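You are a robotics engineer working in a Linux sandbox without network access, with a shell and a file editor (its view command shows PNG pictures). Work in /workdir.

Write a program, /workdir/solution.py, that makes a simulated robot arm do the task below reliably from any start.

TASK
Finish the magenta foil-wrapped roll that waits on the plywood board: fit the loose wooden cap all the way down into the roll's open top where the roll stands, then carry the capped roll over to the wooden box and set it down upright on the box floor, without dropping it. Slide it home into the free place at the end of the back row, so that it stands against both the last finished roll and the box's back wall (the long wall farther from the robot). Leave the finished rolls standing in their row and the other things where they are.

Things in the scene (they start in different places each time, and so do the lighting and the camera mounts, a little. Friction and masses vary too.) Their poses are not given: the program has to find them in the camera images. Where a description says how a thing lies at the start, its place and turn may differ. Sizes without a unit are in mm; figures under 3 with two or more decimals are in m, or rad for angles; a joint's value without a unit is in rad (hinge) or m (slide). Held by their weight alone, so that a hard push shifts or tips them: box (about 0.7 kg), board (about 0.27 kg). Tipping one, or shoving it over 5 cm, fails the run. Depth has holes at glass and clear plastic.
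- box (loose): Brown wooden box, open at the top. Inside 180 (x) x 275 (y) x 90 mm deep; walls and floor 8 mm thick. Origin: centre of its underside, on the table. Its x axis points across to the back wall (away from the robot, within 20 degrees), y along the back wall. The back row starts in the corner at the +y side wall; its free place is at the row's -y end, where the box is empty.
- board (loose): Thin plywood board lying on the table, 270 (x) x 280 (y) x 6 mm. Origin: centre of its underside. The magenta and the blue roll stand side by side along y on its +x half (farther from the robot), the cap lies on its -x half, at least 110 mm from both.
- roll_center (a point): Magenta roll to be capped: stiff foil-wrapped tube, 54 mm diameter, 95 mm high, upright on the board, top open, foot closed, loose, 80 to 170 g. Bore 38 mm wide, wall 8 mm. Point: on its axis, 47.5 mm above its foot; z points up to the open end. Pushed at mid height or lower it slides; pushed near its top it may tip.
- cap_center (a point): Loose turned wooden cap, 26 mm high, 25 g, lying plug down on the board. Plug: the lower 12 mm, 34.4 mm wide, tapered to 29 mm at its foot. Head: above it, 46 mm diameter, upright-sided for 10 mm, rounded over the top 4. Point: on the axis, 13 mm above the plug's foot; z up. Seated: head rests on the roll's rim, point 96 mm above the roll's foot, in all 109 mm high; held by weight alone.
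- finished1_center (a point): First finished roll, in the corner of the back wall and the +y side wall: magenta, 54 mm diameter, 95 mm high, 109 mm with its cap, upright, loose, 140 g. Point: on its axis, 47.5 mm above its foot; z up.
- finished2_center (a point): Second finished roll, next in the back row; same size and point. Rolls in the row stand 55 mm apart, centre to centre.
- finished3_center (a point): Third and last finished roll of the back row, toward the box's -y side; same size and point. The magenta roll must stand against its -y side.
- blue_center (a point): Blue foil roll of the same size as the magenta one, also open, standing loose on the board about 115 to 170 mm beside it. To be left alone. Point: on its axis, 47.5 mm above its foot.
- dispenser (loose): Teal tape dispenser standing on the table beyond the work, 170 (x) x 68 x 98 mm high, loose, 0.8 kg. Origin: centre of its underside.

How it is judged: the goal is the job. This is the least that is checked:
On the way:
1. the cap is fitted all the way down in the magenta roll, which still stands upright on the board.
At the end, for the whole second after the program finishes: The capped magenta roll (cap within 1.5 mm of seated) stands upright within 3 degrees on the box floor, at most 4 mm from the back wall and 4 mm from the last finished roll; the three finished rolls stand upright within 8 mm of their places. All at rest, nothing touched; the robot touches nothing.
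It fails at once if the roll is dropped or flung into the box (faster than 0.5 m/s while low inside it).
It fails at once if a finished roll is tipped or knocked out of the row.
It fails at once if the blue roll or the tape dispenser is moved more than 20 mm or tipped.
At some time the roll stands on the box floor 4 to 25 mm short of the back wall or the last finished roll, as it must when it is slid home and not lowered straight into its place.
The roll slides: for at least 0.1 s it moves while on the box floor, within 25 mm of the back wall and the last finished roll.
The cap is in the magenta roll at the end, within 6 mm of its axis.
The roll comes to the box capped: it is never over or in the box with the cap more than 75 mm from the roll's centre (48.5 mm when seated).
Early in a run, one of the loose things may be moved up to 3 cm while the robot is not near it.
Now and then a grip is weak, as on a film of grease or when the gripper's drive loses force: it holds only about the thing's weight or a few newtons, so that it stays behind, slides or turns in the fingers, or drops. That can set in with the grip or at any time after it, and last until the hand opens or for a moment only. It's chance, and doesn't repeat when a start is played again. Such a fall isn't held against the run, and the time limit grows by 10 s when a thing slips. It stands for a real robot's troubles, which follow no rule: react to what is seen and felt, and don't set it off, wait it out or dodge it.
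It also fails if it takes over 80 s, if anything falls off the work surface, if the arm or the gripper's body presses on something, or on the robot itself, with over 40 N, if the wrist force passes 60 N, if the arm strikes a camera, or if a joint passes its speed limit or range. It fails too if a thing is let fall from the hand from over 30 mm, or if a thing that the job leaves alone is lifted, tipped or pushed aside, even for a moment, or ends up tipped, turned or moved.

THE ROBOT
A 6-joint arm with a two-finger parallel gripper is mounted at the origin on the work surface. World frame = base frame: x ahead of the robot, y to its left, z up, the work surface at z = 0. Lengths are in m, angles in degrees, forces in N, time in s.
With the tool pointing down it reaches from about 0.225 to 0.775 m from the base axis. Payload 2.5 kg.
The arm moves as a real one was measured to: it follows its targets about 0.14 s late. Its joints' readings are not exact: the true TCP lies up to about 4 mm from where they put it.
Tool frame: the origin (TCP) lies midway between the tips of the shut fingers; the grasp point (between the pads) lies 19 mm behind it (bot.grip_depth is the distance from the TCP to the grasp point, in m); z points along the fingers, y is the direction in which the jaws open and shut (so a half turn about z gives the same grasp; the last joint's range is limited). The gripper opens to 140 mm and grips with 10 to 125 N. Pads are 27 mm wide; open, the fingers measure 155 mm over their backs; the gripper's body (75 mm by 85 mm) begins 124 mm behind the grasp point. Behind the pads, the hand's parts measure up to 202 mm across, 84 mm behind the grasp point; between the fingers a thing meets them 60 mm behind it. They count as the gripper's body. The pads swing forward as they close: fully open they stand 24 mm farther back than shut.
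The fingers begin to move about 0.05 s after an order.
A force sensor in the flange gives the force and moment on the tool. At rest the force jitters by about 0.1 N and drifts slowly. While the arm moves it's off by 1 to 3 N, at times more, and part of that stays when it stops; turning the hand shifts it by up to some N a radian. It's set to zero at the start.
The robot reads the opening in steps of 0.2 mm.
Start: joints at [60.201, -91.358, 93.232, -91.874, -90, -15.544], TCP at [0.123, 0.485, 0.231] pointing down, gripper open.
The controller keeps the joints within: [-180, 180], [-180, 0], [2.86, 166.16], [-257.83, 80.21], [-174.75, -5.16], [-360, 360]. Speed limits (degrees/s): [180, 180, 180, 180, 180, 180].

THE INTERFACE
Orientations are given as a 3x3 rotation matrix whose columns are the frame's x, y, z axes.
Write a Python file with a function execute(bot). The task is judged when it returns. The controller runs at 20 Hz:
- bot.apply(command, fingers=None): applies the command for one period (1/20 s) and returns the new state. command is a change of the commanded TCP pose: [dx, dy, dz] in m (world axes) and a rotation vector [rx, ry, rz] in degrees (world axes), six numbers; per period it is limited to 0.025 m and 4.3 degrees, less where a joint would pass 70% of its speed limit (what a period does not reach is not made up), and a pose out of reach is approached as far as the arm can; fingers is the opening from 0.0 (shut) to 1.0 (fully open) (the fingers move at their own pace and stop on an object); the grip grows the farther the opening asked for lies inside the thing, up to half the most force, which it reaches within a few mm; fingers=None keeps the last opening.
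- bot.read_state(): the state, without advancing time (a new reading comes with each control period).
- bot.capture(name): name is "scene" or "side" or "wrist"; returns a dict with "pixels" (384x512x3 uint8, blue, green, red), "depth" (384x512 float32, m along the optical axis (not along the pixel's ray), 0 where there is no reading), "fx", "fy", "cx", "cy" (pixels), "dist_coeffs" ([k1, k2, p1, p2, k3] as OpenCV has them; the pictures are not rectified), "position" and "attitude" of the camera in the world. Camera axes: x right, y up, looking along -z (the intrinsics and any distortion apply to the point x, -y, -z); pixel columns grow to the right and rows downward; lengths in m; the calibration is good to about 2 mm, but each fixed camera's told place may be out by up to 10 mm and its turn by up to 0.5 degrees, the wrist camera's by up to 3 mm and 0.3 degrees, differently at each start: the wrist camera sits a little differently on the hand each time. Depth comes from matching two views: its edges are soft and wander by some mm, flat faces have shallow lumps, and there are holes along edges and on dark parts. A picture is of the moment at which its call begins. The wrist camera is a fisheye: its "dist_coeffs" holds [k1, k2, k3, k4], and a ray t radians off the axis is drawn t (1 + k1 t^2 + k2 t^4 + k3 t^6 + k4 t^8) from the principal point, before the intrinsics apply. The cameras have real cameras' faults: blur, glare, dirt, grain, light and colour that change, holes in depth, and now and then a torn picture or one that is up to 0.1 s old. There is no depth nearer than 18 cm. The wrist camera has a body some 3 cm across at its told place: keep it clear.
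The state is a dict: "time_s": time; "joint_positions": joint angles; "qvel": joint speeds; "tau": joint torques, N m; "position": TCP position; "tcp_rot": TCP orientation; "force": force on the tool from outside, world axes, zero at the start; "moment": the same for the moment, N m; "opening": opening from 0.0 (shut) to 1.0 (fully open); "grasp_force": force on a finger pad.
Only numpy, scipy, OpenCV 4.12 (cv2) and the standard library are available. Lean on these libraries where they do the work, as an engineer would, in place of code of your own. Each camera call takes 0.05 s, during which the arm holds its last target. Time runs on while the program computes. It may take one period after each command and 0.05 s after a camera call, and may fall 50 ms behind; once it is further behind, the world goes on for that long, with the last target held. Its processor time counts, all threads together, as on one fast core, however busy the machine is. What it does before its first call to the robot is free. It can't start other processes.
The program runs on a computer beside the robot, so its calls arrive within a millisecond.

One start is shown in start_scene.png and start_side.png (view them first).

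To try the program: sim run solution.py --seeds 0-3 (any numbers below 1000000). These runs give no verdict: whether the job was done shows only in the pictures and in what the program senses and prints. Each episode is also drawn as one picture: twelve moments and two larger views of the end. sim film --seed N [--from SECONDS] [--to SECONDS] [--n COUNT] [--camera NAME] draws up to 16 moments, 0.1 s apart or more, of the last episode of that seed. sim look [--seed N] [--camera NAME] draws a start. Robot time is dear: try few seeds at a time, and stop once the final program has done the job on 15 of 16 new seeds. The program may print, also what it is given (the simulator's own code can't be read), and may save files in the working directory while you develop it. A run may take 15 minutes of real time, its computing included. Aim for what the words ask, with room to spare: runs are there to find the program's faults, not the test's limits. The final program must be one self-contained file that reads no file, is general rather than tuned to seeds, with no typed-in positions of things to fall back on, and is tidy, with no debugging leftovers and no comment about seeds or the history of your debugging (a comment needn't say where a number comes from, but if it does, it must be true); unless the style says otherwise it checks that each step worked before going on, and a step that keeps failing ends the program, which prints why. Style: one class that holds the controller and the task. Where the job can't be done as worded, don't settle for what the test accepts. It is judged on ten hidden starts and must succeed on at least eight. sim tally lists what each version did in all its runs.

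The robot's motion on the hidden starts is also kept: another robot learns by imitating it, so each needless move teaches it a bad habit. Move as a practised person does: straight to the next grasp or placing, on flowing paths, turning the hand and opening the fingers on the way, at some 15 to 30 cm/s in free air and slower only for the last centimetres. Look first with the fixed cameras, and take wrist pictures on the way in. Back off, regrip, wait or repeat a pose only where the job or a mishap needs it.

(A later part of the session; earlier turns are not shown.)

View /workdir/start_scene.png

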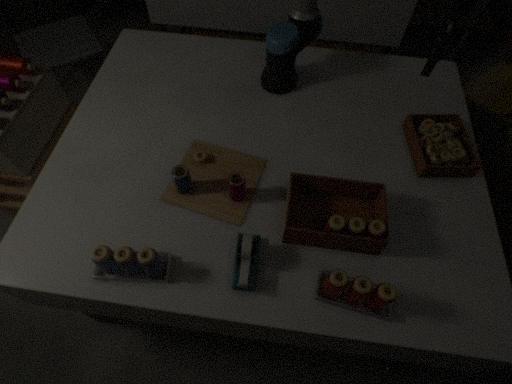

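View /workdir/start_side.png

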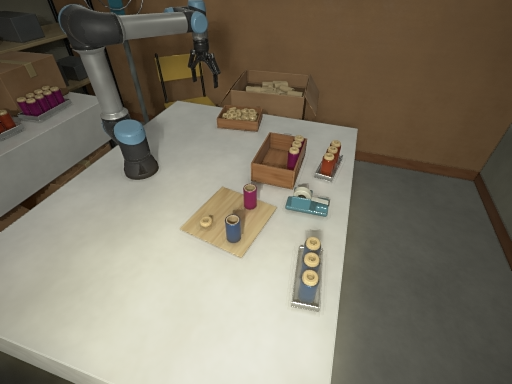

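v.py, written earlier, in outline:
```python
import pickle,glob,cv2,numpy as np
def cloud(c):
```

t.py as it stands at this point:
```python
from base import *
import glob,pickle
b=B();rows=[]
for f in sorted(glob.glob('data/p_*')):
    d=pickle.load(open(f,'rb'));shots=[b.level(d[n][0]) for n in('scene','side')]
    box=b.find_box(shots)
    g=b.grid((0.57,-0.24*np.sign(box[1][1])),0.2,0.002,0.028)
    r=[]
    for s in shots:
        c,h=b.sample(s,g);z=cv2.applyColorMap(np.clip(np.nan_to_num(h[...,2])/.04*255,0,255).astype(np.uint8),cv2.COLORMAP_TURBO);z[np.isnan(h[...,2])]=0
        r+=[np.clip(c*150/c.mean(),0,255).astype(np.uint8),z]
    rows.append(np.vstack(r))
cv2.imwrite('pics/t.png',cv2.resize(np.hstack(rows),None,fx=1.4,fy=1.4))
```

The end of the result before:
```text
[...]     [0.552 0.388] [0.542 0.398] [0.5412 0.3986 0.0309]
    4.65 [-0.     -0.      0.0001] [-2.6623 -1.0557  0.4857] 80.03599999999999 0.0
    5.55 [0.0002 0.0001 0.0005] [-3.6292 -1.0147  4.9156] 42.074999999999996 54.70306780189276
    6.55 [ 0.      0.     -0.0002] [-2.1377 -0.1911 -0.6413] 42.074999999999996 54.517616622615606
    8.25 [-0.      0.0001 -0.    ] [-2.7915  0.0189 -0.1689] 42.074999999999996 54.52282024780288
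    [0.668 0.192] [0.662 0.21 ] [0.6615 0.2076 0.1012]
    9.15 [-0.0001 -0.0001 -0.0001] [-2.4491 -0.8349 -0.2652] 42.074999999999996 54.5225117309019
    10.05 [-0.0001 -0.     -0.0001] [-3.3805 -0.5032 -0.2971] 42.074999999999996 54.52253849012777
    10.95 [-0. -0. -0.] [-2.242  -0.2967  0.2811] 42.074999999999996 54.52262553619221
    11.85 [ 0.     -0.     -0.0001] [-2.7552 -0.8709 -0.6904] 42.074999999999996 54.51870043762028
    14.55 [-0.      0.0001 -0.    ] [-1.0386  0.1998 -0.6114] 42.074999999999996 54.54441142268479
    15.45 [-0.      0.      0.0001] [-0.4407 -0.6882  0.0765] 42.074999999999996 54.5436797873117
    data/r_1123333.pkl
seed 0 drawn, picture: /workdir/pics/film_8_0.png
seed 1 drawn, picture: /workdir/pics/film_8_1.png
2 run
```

```bash
cd /workdir; cat > w.py <<'E'
import sys,pickle,cv2,numpy as np
from v import cloud
sh=[s for s in pickle.load(open(sys.argv[1],'rb'))[0] if s['name']=='wrist']
T=[]
for i in map(int,sys.argv[2:]):
    c=sh[i];P=cloud(c)
    h=cv2.applyColorMap(np.clip((P[...,2]+.01)/.17*255,0,255).astype(np.uint8),cv2.COLORMAP_TURBO);h[c['depth']==0]=0
    t=cv2.resize(np.vstack([c['pixels'][140:270,195:335],h[140:270,195:335]]),None,fx=3,fy=3,interpolation=cv2.INTER_CUBIC)
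    cv2.putText(t,'%d t=%.2f'%(i,c['state']['time_s']),(5,20),0,.6,(0,255,0),2);T.append(t)
while len(T)%4:T.append(T[0]*0)
cv2.imwrite('pics/t.png',np.vstack([np.hstack(T[i:i+4]) for i in range(0,len(T),4)]))
E
python3 w.py data/r_1123333.pkl 1 2 5 6 7 8 10 11; cp pics/t.png pics/t2.png;python3 w.py data/r_1118809.pkl 1 2 5 6 7 8 10 11
```

View /workdir/pics/t.png

View /workdir/pics/t2.png

View /workdir/pics/film_8_0.png

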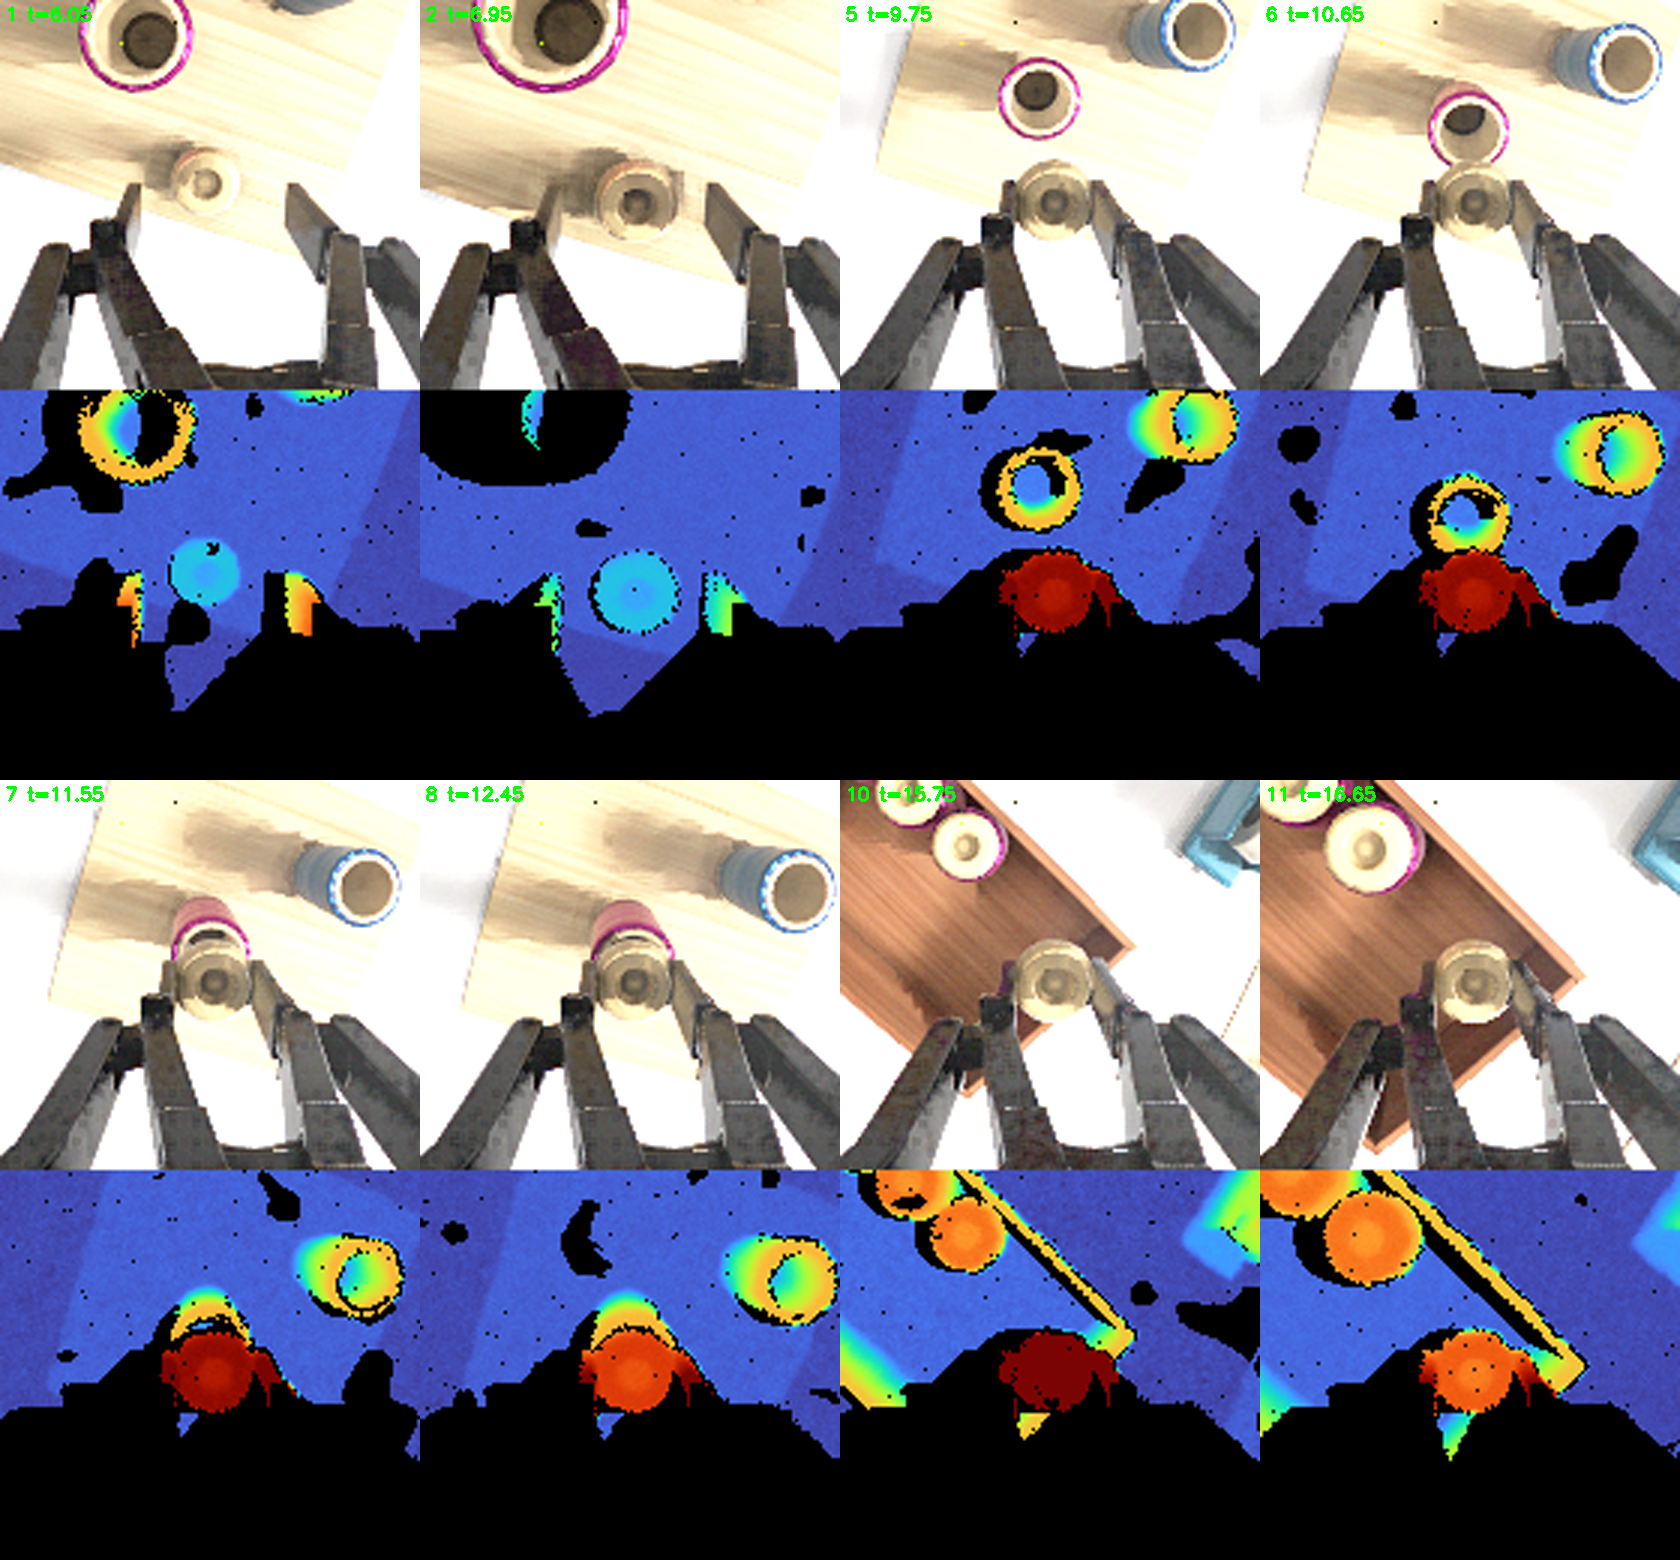

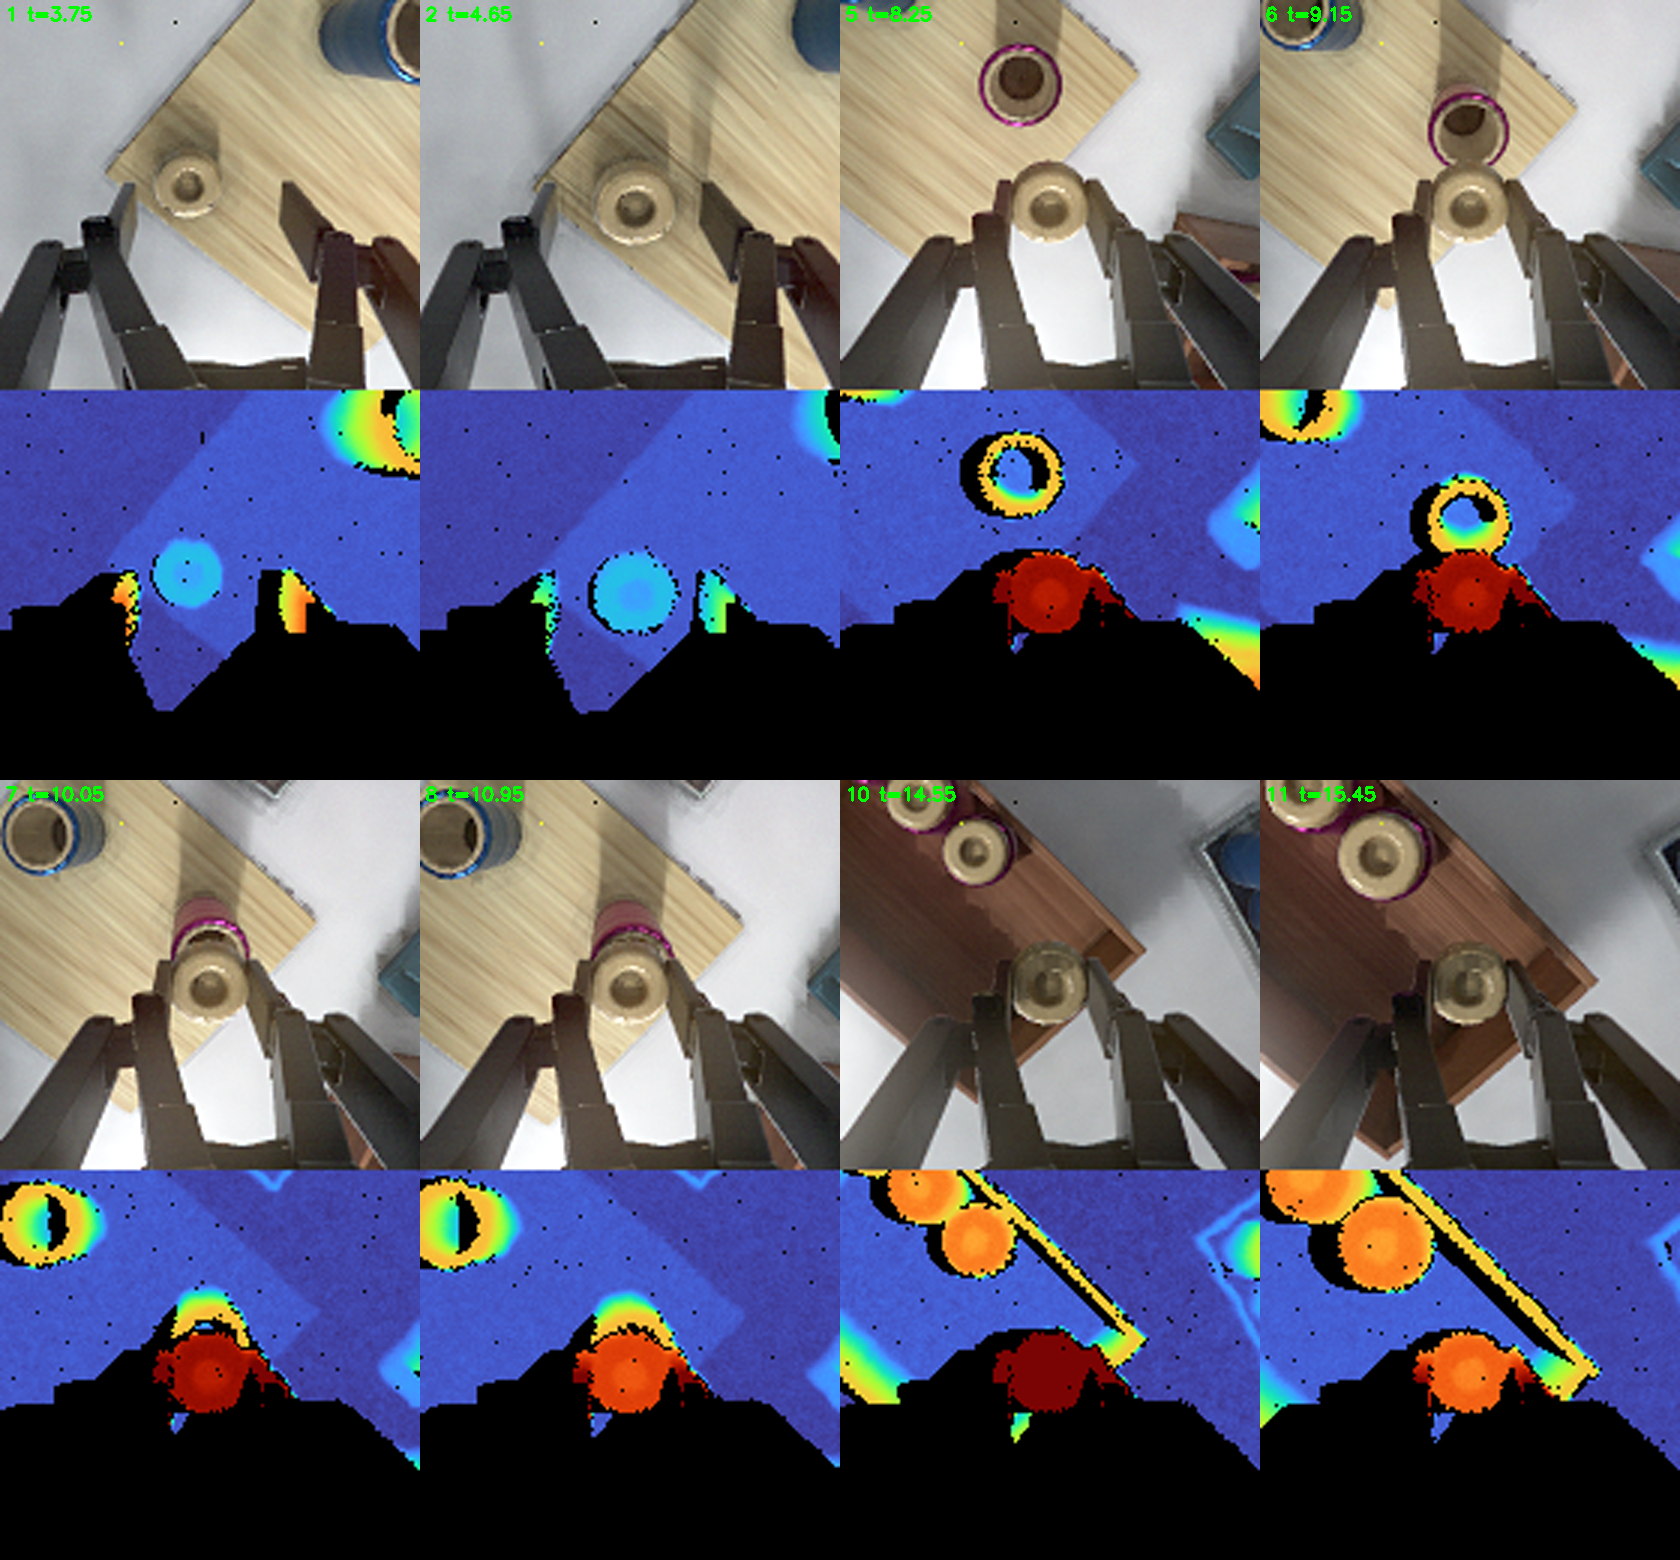

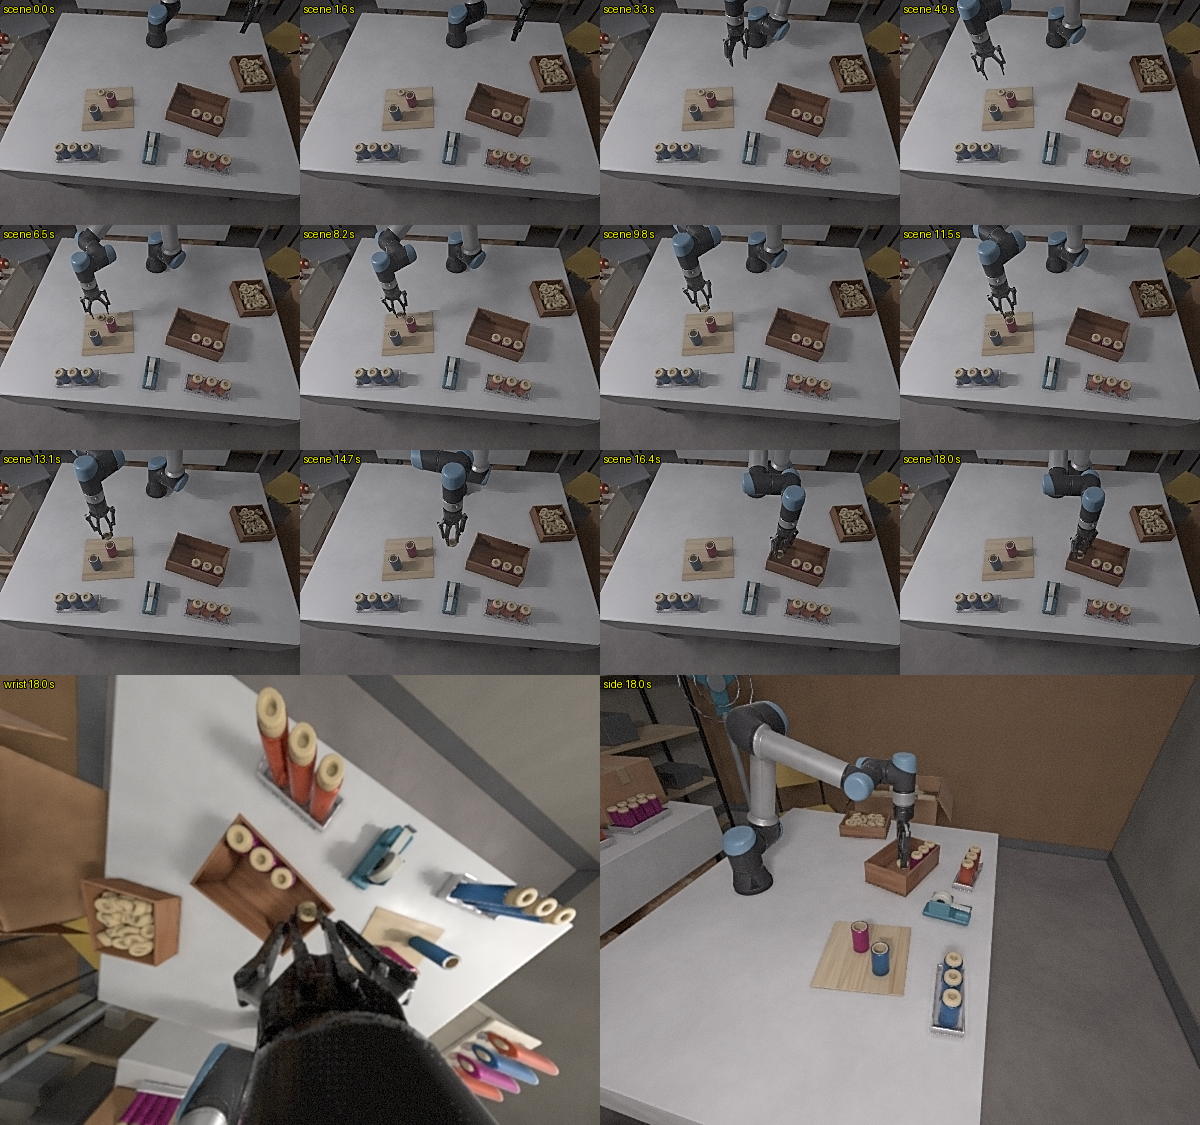

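```bash
cd /workdir; cat > solution.py <<'E'
"""Cap the magenta roll, carry it to the box and slide it home in the back row.

The fixed cameras give the layout; wrist pictures taken on the way correct each
path while it is run. No finger fits between the roll and the wall or its
neighbour, so the roll is set down a little short, and the nearly shut fingers
then cradle it from behind and push it, below mid height, into the corner.

Lengths are in m and angles in rad. A thing's place is the centre of its top.
"""
import cv2
import numpy as np
from scipy.spatial.transform import Rotation

PERIOD = 0.05
UP = np.array([0.0, 0.0, 1.0])

# The things.
ROLL_RADIUS, ROLL_HEIGHT, BORE_RADIUS = 0.027, 0.095, 0.019
CAP_RADIUS, CAP_HEIGHT, HEAD_HEIGHT = 0.023, 0.026, 0.014
CAPPED_HEIGHT = ROLL_HEIGHT + HEAD_HEIGHT
BOARD_TOP, BOX_FLOOR, BOX_TOP, WALL = 0.006, 0.008, 0.098, 0.008
BOX_INSIDE = np.array([0.090, 0.1375])  # half sizes
ROW_PITCH = 0.055
WORK_CENTRE, WORK_HALF = (0.5, 0.0), (0.35, 0.6)  # the area searched
ARM_REACH = 0.80

# The hand.
STROKE = 0.140
CAP_OPEN, CAP_GRIP = 0.066, 0.038
ROLL_OPEN, ROLL_GRIP, ROLL_FREE, CRADLE = 0.068, 0.046, 0.059, 0.022
CAP_HOLD, ROLL_HOLD = 0.0135, 0.047  # TCP below the cap's top
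PUSH_HEIGHT = 0.040  # TCP above the box floor
PUSH_YAW = np.radians(35)  # from the box's x axis
PUSH_LEAD = 0.0375  # the cradled roll's axis ahead of the TCP
SLIDE = 0.018

# The motion.
FAST, NEAR, SLOW, CREEP = 0.28, 0.15, 0.035, 0.008
ACCELERATION, TURN_RATE = 0.9, np.radians(40)
CLEAR_HEIGHT = 0.16  # empty fingers pass over everything
TRIES = 4


class RollPacker:
    """Vision, motion and the steps of the job. A failed step raises RuntimeError."""

    def __init__(self, bot):
        self.bot = bot
        self.state = bot.read_state()
        self.target = np.array(self.state["position"])
        self.attitude = Rotation.from_matrix(self.state["tcp_rot"])
        self.gap = STROKE
        self.last_glance = -np.inf
        self.cap = self.roll = self.last_finished = self.box = self.box_yaw = None
        self.obstacles = None

    # Geometry

    @staticmethod
    def heading(yaw):
        return np.array([np.cos(yaw), np.sin(yaw), 0.0])

    @staticmethod
    def at_height(point, z):
        return np.array([point[0], point[1], z])

    @staticmethod
    def apart(a, b):
        """Horizontal distance."""
        return np.linalg.norm((a - b)[..., :2], axis=-1)

    @staticmethod
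    def pointing_down(yaw):
        return Rotation.from_euler("xz", [np.pi, yaw])

    @staticmethod
    def grid(centre, half, step):
        """A level grid of points about a centre."""
        nx, ny = np.round(np.broadcast_to(half, 2) / step).astype(int)
        x, y = np.mgrid[-nx:nx + 1, -ny:ny + 1] * step
        return np.dstack([x, y, np.zeros_like(x)]) + centre

    def ring(self, inner, outer, step):
        """A kernel that averages over a ring."""
        r = np.linalg.norm(self.grid(0, outer, step), axis=2)
        mask = (r >= inner) & (r <= outer)
        return mask / mask.sum()

    def row(self):
        """The places of the finished rolls, last one first."""
        along = self.heading(self.box_yaw + np.pi / 2)
        return self.last_finished + np.outer(np.arange(3) * ROW_PITCH, along)

    def home(self):
        return self.last_finished - 2 * ROLL_RADIUS * self.heading(self.box_yaw + np.pi / 2)

    def outside_box(self, point):
        """How far a point lies outside the inner faces of the box's walls."""
        local = Rotation.from_euler("z", -self.box_yaw).apply(point - self.box)
        return np.max(np.abs(local[..., :2]) - BOX_INSIDE, axis=-1)

    # Vision

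    @staticmethod
    def sample(shot, points):
        """The colour and the surface point (NaN in holes) seen toward each grid point."""
        rays = points - shot["position"]
        local = rays @ np.asarray(shot["attitude"])
        depth = np.maximum(-local[..., 2], 1e-3)
        x, y = local[..., 0] / depth, -local[..., 1] / depth
        r = np.sqrt(x * x + y * y + 1e-12)
        k = shot["dist_coeffs"]
        if len(k) == 4:
            angle = np.arctan(r)
            gain = angle * np.polyval([*k[::-1], 1], angle * angle) / r
        else:
            gain = np.polyval([k[4], k[1], k[0], 1], r * r)
        u = (shot["cx"] + shot["fx"] * gain * x).astype(np.float32)
        v = (shot["cy"] + shot["fy"] * gain * y).astype(np.float32)
        colour = cv2.remap(shot["pixels"], u, v, cv2.INTER_LINEAR).astype(float)
        seen = cv2.remap(shot["depth"], u, v, cv2.INTER_NEAREST)
        return colour, shot["position"] + rays * np.where(seen > 0, seen / depth, np.nan)[..., None]

    def levelled(self, name):
        """A fixed camera's picture, its pose corrected so that the table lies at z = 0."""
        shot = self.bot.capture(name)
        hits = self.sample(shot, self.grid((*WORK_CENTRE, 0), WORK_HALF, 0.015))[1]
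        hits = hits[np.abs(hits[..., 2]) < 0.035]
        rows = np.c_[hits[:, :2] - shot["position"][:2], np.ones(len(hits))]
        keep = np.ones(len(hits), bool)
        for band in (0.01, 0.005, 0.003, 0.003):
            plane = np.linalg.lstsq(rows[keep], hits[keep, 2], rcond=None)[0]
            keep = np.abs(rows @ plane - hits[:, 2]) < band
        turn = Rotation.from_rotvec([-plane[1], plane[0], 0]).as_matrix()
        return dict(shot, attitude=turn @ shot["attitude"], position=shot["position"] - plane[2] * UP)

    def glance(self, interval=0.2):
        """A wrist picture, or None if the last one is younger than the interval."""
        if self.state["time_s"] - self.last_glance < interval - PERIOD / 2:
            return None
        self.last_glance = self.state["time_s"]
        return self.bot.capture("wrist")

    def disc_scores(self, shots, grid, inner, outer, band):
        """How well a free-standing disc or ring fits at each grid point; hidden cells don't vote."""
        step = grid[1, 0, 0] - grid[0, 0, 0]
        rise = np.array([self.sample(shot, grid)[1][..., 2] for shot in shots]) - grid[..., 2]
        level, visible = (np.abs(rise) < band).mean(axis=0), (rise < band).mean(axis=0)

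        def share(kernel):
            return cv2.filter2D(level, -1, kernel) / (0.2 + cv2.filter2D(visible, -1, kernel))

        return share(self.ring(inner, outer, step)) - share(self.ring(outer + 0.008, outer + 0.02, step))

    @staticmethod
    def peaks(scores, grid, least):
        """The grid points at the local maxima, best first."""
        top = (scores == cv2.dilate(scores, np.ones((15, 15)))) & (scores > least)
        return grid[top][np.argsort(-scores[top])]

    def magenta(self, shots, place):
        """How magenta the side of a roll is; about zero or less for other colours."""
        pixels = []
        for shot in shots:
            colour, hits = self.sample(shot, self.grid(self.at_height(place, 0.07), 0.06, 0.004))
            pixels.extend(colour[(self.apart(hits, place) < 0.04) & (np.abs(hits[..., 2] - 0.055) < 0.03)])
        if len(pixels) < 10:
            return 0.0
        blue, green, red = np.median(pixels, axis=0)
        return (red - green + 3 * min(blue - green, 0)) / (red + green + blue + 1)

    def find_box(self, shots):
        """Match the box's rim, and note what stands high enough to be in the hand's way."""
        step = 0.005
        grid = self.grid((*WORK_CENTRE, BOX_TOP - 0.004), WORK_HALF, step)
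        hits = np.array([self.sample(shot, grid)[1] for shot in shots])
        high = np.abs(hits[..., 2] - 0.102) < 0.024
        cells, best = self.grid(0, (0.175, 0.2), step), 0.0
        for yaw in np.radians(np.arange(-26, 27, 2)):
            local = cells @ Rotation.from_euler("z", yaw).as_matrix()
            out = np.max(np.abs(local[..., :2]) - BOX_INSIDE - WALL / 2, axis=2)
            rim, around = np.abs(out) < 0.006, np.abs(out - 0.022) < 0.006
            scores = cv2.filter2D(high.mean(axis=0), -1, rim / rim.sum() - around / around.sum())
            if scores.max() > best:
                best, self.box_yaw = scores.max(), yaw
                self.box = grid.reshape(-1, 3)[scores.argmax()]
        if best < 0.25:
            raise RuntimeError("the box is not to be seen")
        offset = np.r_[BOX_INSIDE - ROLL_RADIUS - [0, 2 * ROW_PITCH], BOX_FLOOR + CAPPED_HEIGHT]
        self.last_finished = self.at_height(self.box, 0) + Rotation.from_euler("z", self.box_yaw).apply(offset)
        self.obstacles = hits[high]

    def find_roll(self, shots):
        """Find the magenta roll standing outside the box."""
        grid = self.grid((*WORK_CENTRE, ROLL_HEIGHT + 0.003), WORK_HALF, 0.004)
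        places = [place for place in self.peaks(self.disc_scores(shots, grid, 0, ROLL_RADIUS, 0.018), grid, 0.25)
                  if self.outside_box(place) > 0.02 and self.apart(place, 0) < ARM_REACH]
        tints = [self.magenta(shots, place) for place in places]
        if max(tints, default=0) < 0.1:
            raise RuntimeError("no upright magenta roll is to be seen")
        self.roll = self.at_height(places[np.argmax(tints)], BOARD_TOP + ROLL_HEIGHT)

    def find_cap(self, shots):
        """Find the low disc near the roll that is not the foot of something taller."""
        grid = self.grid(self.at_height(self.roll, CAP_HEIGHT + 0.002), 0.3, 0.004)
        for place in self.peaks(self.disc_scores(shots, grid, 0, CAP_RADIUS - 0.002, 0.01), grid, 0.25):
            if np.sum(self.apart(self.obstacles, place) < 0.04) < 12 and self.apart(place, 0) < ARM_REACH:
                self.cap = self.at_height(place, BOARD_TOP + CAP_HEIGHT)
                return
        raise RuntimeError("no loose cap is to be seen lying flat")

    def measure(self, shot, guess, reach, kind):
        """Find a "cap", an open "roll" or a "capped" roll near a guess in a wrist picture.

        Returns its place and the tilt of its top, or None.
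        """
        inner, outer = (BORE_RADIUS, ROLL_RADIUS) if kind == "roll" else (0, CAP_RADIUS)
        grid = self.grid(guess, reach + outer + 0.02, 0.002)
        scores = self.disc_scores([shot], grid, inner, outer, 0.01) * (self.apart(grid, guess) <= reach)
        if scores.max() < 0.35:
            return None
        place = grid.reshape(-1, 3)[scores.argmax()]
        flat = CAP_RADIUS if kind == "roll" else 0.016
        for _ in range(2):
            hits = self.sample(shot, self.grid(place, 0.033, 0.0015))[1] - place
            hits = hits[(np.abs(self.apart(hits, 0) - flat) < 0.003) & (np.abs(hits[..., 2]) < 0.011)]
            if len(hits) < 60:
                return None
            place = self.centre(shot, place + np.median(hits[:, 2]) * UP, kind)
        slope = np.linalg.lstsq(np.c_[hits[:, :2], np.ones(len(hits))], hits[:, 2], rcond=None)[0]
        return place, np.arctan(np.hypot(*slope[:2]))

    def centre(self, shot, place, kind):
        """Centre on an outline: a bare cap's in depth, else the pale disc within the foil's edge."""
        step = 0.0006
        grid = self.grid(place - (0 if kind == "roll" else 0.008) * UP, 0.034, step)
        colour, hits = self.sample(shot, grid)
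        if kind == "cap":
            image = np.where(np.isnan(hits[..., 2]), 0.4, hits[..., 2] > place[2] - HEAD_HEIGHT)
        else:
            image = np.sqrt(colour[..., 1])
        edge = (cv2.filter2D(image, -1, self.ring(CAP_RADIUS - 0.003, CAP_RADIUS, step))
                - cv2.filter2D(image, -1, self.ring(CAP_RADIUS + 0.0005, CAP_RADIUS + 0.0035, step)))
        edge[self.apart(grid, place) > 0.007] = -np.inf
        return self.at_height(grid.reshape(-1, 3)[edge.argmax()], place[2])

    def measure_row(self, shot, reach):
        """The last finished roll's place and the box's yaw, as four numbers, or None."""
        row, step = self.row(), 0.003
        grid = self.grid(row[1], reach + ROW_PITCH + 0.045, step)
        single = self.disc_scores([shot], grid, 0, CAP_RADIUS, 0.01)
        shift = np.round((row[1] - row[0])[:2] / step).astype(int)
        scores = sum(np.roll(single, n * shift, axis=(0, 1)) for n in (-1, 0, 1))
        middle = grid.reshape(-1, 3)[(scores * (self.apart(grid, row[1]) <= reach)).argmax()]
        ends = [self.measure(shot, place + middle - row[1], 0.01, "capped") for place in row[::2]]
        if None in ends:
            return None
        along = ends[1][0] - ends[0][0]
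        if abs(np.linalg.norm(along) - 2 * ROW_PITCH) > 0.006:
            return None
        return np.r_[ends[0][0], np.arctan2(-along[0], along[1])]

    def inspect(self, guess, reach, kind):
        """Measure a thing in three wrist pictures; the median place and tilt, or None."""
        found = []
        for _ in range(3):
            found.append(self.measure(self.bot.capture("wrist"), guess, reach, kind))
        found = [np.r_[fix] for fix in found if fix]
        if not found:
            return None
        middle = np.median(found, axis=0)
        return middle[:3], middle[3]

    @staticmethod
    def agreed(fixes, count=3):
        """The median of the latest fixes, which outvotes a stale or torn picture."""
        return np.median(fixes[-count:], axis=0)

    # Motion

    def command(self, position, attitude):
        turn = (attitude * self.attitude.inv()).as_rotvec(degrees=True)
        step = position - self.target
        step /= max(1.0, np.linalg.norm(step) / 0.0249)
        turn /= max(1.0, np.linalg.norm(turn) / 4.2)
        self.state = self.bot.apply(np.r_[step, turn], self.gap / STROKE)
        self.target = self.target + step
        self.attitude = Rotation.from_rotvec(turn, degrees=True) * self.attitude

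    def hold_until(self, done, longest):
        for _ in range(round(longest / PERIOD)):
            if done():
                break
            self.command(self.target, self.attitude)
        return done()

    def settle(self, within=0.001):
        self.hold_until(lambda: np.linalg.norm(self.state["position"] - self.target) < within, 0.4)

    @staticmethod
    def plan(points, speeds, rounding):
        """Round a polyline's corners and time it. Returns times and the points' weights at each."""
        unit = np.eye(len(points))
        lengths = np.linalg.norm(np.diff(points, axis=0), axis=1) + 1e-6
        u = np.linspace(0, 1, 31)[1:, None]
        weights, limits = [unit[:1]], [0.0]
        for i, length in enumerate(lengths):
            corner, last = unit[i + 1], i + 1 == len(lengths)
            entry = corner if last else corner + (unit[i] - corner) * min(rounding / length, 0.48)
            weights.append((1 - u) * weights[-1][-1] + u * entry)
            limits.extend(np.full(len(u), speeds[i]))
            if not last:
                leave = corner + (unit[i + 2] - corner) * min(rounding / lengths[i + 1], 0.48)
                weights.append((1 - u) ** 2 * entry + 2 * u * (1 - u) * corner + u ** 2 * leave)
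                limits.extend(np.linspace(speeds[i], speeds[i + 1], len(u)))
        weights, speed = np.vstack(weights), np.r_[limits[:-1], 0.0]
        steps = np.diff(weights @ points, axis=0)
        ds = np.linalg.norm(steps, axis=1) + 1e-9
        bend = np.linalg.norm(np.diff(steps / ds[:, None], axis=0), axis=1) / (ds[1:] + ds[:-1]) * 2
        speed[1:-1] = np.minimum(speed[1:-1], np.sqrt(ACCELERATION / (bend + 1e-9)))
        for i in range(len(ds)):
            speed[i + 1] = min(speed[i + 1], np.sqrt(speed[i] ** 2 + 2 * ACCELERATION * ds[i]))
        for i in reversed(range(len(ds))):
            speed[i] = min(speed[i], np.sqrt(speed[i + 1] ** 2 + 2 * ACCELERATION * ds[i]))
        return np.r_[0, np.cumsum(2 * ds / (speed[1:] + speed[:-1]))], weights

    def move(self, route, speeds, yaw=None, turned_by=0, watch=None, rounding=0.05):
        """Run one flowing path through the waypoints route(), which may shift on the way.

        The hand has turned to yaw at the waypoint of index turned_by. watch() is called
        every period; if it returns True, the move ends there and returns True.
        """
        points = np.array([self.target, *route()])
        times, weights = self.plan(points, speeds, rounding)
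        start = self.attitude
        turn = np.zeros(3) if yaw is None else (self.pointing_down(yaw) * start.inv()).as_rotvec()
        path_time = times[weights[:, turned_by + 1].argmax()]
        turn_time = max(path_time, np.linalg.norm(turn) / TURN_RATE)
        times = times + (turn_time - path_time) * np.minimum(times / path_time, 1)
        clock, behind = 0.0, 0.0
        while clock < times[-1] or np.linalg.norm(route()[-1] - self.target) > 0.0004:
            # A picture costs a period; making it up in the next two keeps the pace even.
            behind = min(behind + self.bot.read_state()["time_s"] - self.state["time_s"], PERIOD)
            made_up = min(behind, 0.7 * PERIOD)
            clock, behind = clock + PERIOD + made_up, behind - made_up
            points[1:] += np.clip(0.45 * (route() - points[1:]), -0.005, 0.005)
            position = np.array([np.interp(clock, times, axis) for axis in (weights @ points).T])
            share = np.sin(min(clock / turn_time, 1) * np.pi / 2) ** 2
            self.command(position, Rotation.from_rotvec(share * turn) * start)
            if watch and watch():
                return True
        return False

    def go(self, point, speed, watch=None):
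        return self.move(lambda: [point], [speed], watch=watch)

    def halt(self):
        """Take back the part of the motion that the lagging arm has not yet made."""
        self.command(self.state["position"], self.attitude)

    def feeler(self, direction, limit):
        """A test for a force along a direction, over what was felt in the last half second."""
        felt = []

        def pressed():
            felt.append(self.state["force"] @ direction)
            if felt[-1] - np.median(felt[-10:]) < limit:
                return False
            self.halt()
            return True

        return pressed

    def opening(self):
        return self.state["opening"] * STROKE

    def grip(self, gap, name):
        self.gap = gap
        self.hold_until(lambda: self.state["grasp_force"] > 35 or self.opening() < gap + 0.001, 0.8)
        if not gap + 0.001 < self.opening() < gap + 0.009:
            raise RuntimeError(f"the fingers did not close on the {name}")

    def check_grip(self, name):
        if self.opening() < self.gap + 0.001:
            raise RuntimeError(f"the {name} slipped out of the fingers")

    def set_fingers(self, gap, within=0.002):
        self.gap = gap
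        self.hold_until(lambda: abs(self.opening() - gap) < within, 1.0)

    # The job

    def grasp_yaw(self):
        """A yaw that leaves the hand room at cap and roll, and faces the camera toward the roll."""
        others = self.obstacles[self.apart(self.obstacles, self.roll) > 0.045]
        toward = np.arctan2(*(self.roll - self.cap)[1::-1])

        def cost(yaw):
            total = 0.3 * abs(yaw - self.box_yaw - PUSH_YAW)
            total += max(np.arccos(np.cos(yaw - toward)) - np.radians(45), 0)
            for points, half in ((self.obstacles - self.cap, (0.03, 0.09)), (others - self.roll, (0.025, 0.06))):
                local = Rotation.from_euler("z", -yaw).apply(points)[:, :2]
                total += 5 * np.maximum(np.min(half - np.abs(local), axis=1), 0).sum()
            return total

        return min(np.radians(np.arange(-70, 125, 5)), key=cost)

    def pick_cap(self):
        caps, rolls = [], []

        def watch():
            away = np.linalg.norm(self.state["position"] - self.cap)
            if 0.015 < away < 0.22 and (shot := self.glance()):
                if fix := self.measure(shot, self.cap, 0.055, "cap"):
                    caps.append(fix[0])
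                    self.cap = self.agreed(caps)
                if fix := self.measure(shot, self.roll, 0.05, "roll"):
                    rolls.append(fix[0])
                    self.roll = self.agreed(rolls)
            if away < 0.05 and not caps:
                raise RuntimeError("the cap is not where it was seen")

        self.gap = CAP_OPEN
        self.move(lambda: [self.at_height(self.cap, CLEAR_HEIGHT), self.cap + 0.01 * UP, self.cap - CAP_HOLD * UP],
                  [FAST, NEAR, 2 * SLOW], self.grasp_yaw(), watch=watch, rounding=0.06)
        self.settle(0.002)
        self.grip(CAP_GRIP, "cap")

    def seat_cap(self):
        holds, rolls = [self.cap - self.target], [self.roll]
        lift = self.at_height(self.target, self.roll[2] + 0.038)
        pressed = self.feeler(UP, 4.0)

        def seat():
            return self.roll + HEAD_HEIGHT * UP - self.agreed(holds, 5)

        def watch():
            self.check_grip("cap")
            tcp = self.state["position"]
            if self.apart(tcp, seat()) < 0.01 and tcp[2] < seat()[2] + 0.028:
                return pressed()
            if tcp[2] > 0.06 and (shot := self.glance(0.15)):
                if fix := self.measure(shot, tcp + self.agreed(holds), 0.012, "cap"):
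                    holds.append(fix[0] - tcp)
                if self.apart(tcp, self.roll) > 0.02 and (fix := self.measure(shot, self.roll, 0.045, "roll")):
                    rolls.append(fix[0])
                    self.roll = self.agreed(rolls, 5)
            return False

        self.move(lambda: [lift, self.at_height(seat(), lift[2]), seat() + 0.015 * UP, seat()],
                  [FAST, FAST, NEAR, SLOW], watch=watch, rounding=0.04)
        self.settle(0.0007)
        self.set_fingers(ROLL_OPEN, 0.018)
        fix = self.inspect(self.roll + HEAD_HEIGHT * UP, 0.015, "capped")
        print("DBG seat", self.state["time_s"], "holds", np.array(holds)*1e3, "rolls", (np.array(rolls)-self.roll)*1e3, fix and ((fix[0]-self.roll)*1e3, np.degrees(fix[1])))
        if not fix or abs(fix[0][2] - self.roll[2] - HEAD_HEIGHT) > 0.003 or fix[1] > np.radians(6):
            raise RuntimeError("the cap is not seated")
        self.roll = fix[0]

    def carry_roll(self):
        self.go(self.roll - ROLL_HOLD * UP, NEAR)
        self.settle(0.003)
        self.grip(ROLL_GRIP, "roll")
        holds, rows = [self.roll - self.target], []
        holds[0] = self.attitude.inv().apply(holds[0])
        lift = self.at_height(self.target, self.last_finished[2] + 0.025 + CAPPED_HEIGHT - ROLL_HOLD)
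        yaw = self.box_yaw + PUSH_YAW
        pressed = self.feeler(UP, 4.0)

        def stand():
            return self.home() - SLIDE * self.heading(yaw) - self.pointing_down(yaw).apply(self.agreed(holds))

        def watch():
            self.check_grip("roll")
            tcp, axes = self.state["position"], self.state["tcp_rot"]
            near = self.apart(tcp, stand()) < 0.12
            if near and tcp[2] < stand()[2] + 0.03:
                return pressed()
            if shot := self.glance(0.2 if near else 0.3):
                if fix := self.measure(shot, tcp + axes @ self.agreed(holds), 0.012, "capped"):
                    holds.append((fix[0] - tcp) @ axes)
                if near and (fix := self.measure_row(shot, 0.05)) is not None:
                    rows.append(fix)
                    self.last_finished, self.box_yaw = self.agreed(rows)[:3], self.agreed(rows)[3]
            return False

        touched = self.move(lambda: [lift, self.at_height(stand(), lift[2]), stand() + 0.01 * UP, stand()],
                            [FAST, FAST, NEAR, SLOW], yaw, turned_by=1, watch=watch)
        touched = touched or self.go(stand() - 0.005 * UP, CREEP, pressed)
        print("DBG stand", self.state["time_s"], touched, (self.target-stand())*1e3, "holds", np.array(holds)*1e3, "rows", (np.array(rows)-self.agreed(rows))*1e3)
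        self.roll = self.target + self.attitude.apply(self.agreed(holds))
        self.set_fingers(ROLL_FREE, 0.004)

    def slide_home(self):
        ahead = self.heading(self.box_yaw + PUSH_YAW)
        height = self.last_finished[2] - CAPPED_HEIGHT + PUSH_HEIGHT
        behind = self.at_height(self.target - (PUSH_LEAD + 0.005) * ahead, height)

        def close_behind():
            if self.apart(self.state["position"], behind) < 0.018:
                self.gap = CRADLE

        self.go(behind, NEAR, close_behind)
        self.hold_until(lambda: close_behind() or self.gap == CRADLE, 0.4)
        self.set_fingers(CRADLE, 0.008)
        fix = self.inspect(self.roll, 0.0, "capped")
        goal = self.at_height(self.home() - PUSH_LEAD * ahead, height)
        def watch():
            if shot := self.glance():
                self.roll = self.centre(shot, self.centre(shot, self.roll, "capped"), "capped")
                print("DBG push", (self.roll - self.state["position"]) @ self.state["tcp_rot"] * 1e3, (self.centre(shot, self.last_finished, "capped") - self.last_finished) * 1e3, (self.roll-self.home())*1e3, self.state["force"] @ self.state["tcp_rot"])
        self.go(goal, SLOW, watch)
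        self.hold_until(watch, 0.5)
        self.move(lambda: [goal - 0.015 * ahead, self.at_height(goal - 0.015 * ahead, CLEAR_HEIGHT)], [NEAR, FAST])
        self.settle()
        shot = self.bot.capture("wrist")
        fix = self.measure_row(shot, 0.02)
        print("DBG end", Rotation.from_euler("z", -fix[3]).apply(self.measure(shot, self.roll, 0.02, "capped")[0] - fix[:3]) * 1e3)

    def run(self):
        np.set_printoptions(precision=1, suppress=True)
        shots = [self.levelled("scene"), self.levelled("side")]
        self.find_box(shots)
        self.find_roll(shots)
        self.find_cap(shots)
        self.pick_cap()
        self.seat_cap()
        self.carry_roll()
        self.slide_home()


def execute(bot):
    cv2.setNumThreads(1)
    RollPacker(bot).run()
E
cat > off.py <<'E'
import pickle,glob,time,numpy as np
from solution import *
np.set_printoptions(precision=3,suppress=True)
class F:
    def __init__(s,d): s.d=d
    def read_state(s): return s.d['state']
    def capture(s,n): return s.d[n][0]
if __name__=='__main__':
  for f in sorted(glob.glob('data/p_*')):
    r=RollPacker(F(pickle.load(open(f,'rb'))));t=time.time()
    sh=[r.levelled('scene'),r.levelled('side')];r.find_box(sh);r.find_roll(sh);r.find_cap(sh)
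    print(r.box,r.roll,r.cap,np.degrees(r.grasp_yaw()),time.time()-t)
E
python3 off.py; cat > go.sh <<'E'
cat solution.py harness.txt > dev.py; sim run dev.py --seeds $1
E
```

```text
[0.575 0.24  0.094] [ 0.556 -0.22   0.101] [ 0.484 -0.296  0.032] 20.0 0.1164705753326416
[ 0.58  -0.16   0.094] [0.668 0.192 0.101] [0.552 0.388 0.032] -14.999999999999998 0.10772252082824707
Traceback (most recent call last):
  File "/workdir/off.py", line 11, in <module>
    sh=[r.levelled('scene'),r.levelled('side')];r.find_box(sh);r.find_roll(sh);r.find_cap(sh)
                                                               ~~~~~~~~~~~^^^^
  File "/workdir/solution.py", line 200, in find_roll
    raise RuntimeError("no upright magenta roll is to be seen")
RuntimeError: no upright magenta roll is to be seen
```

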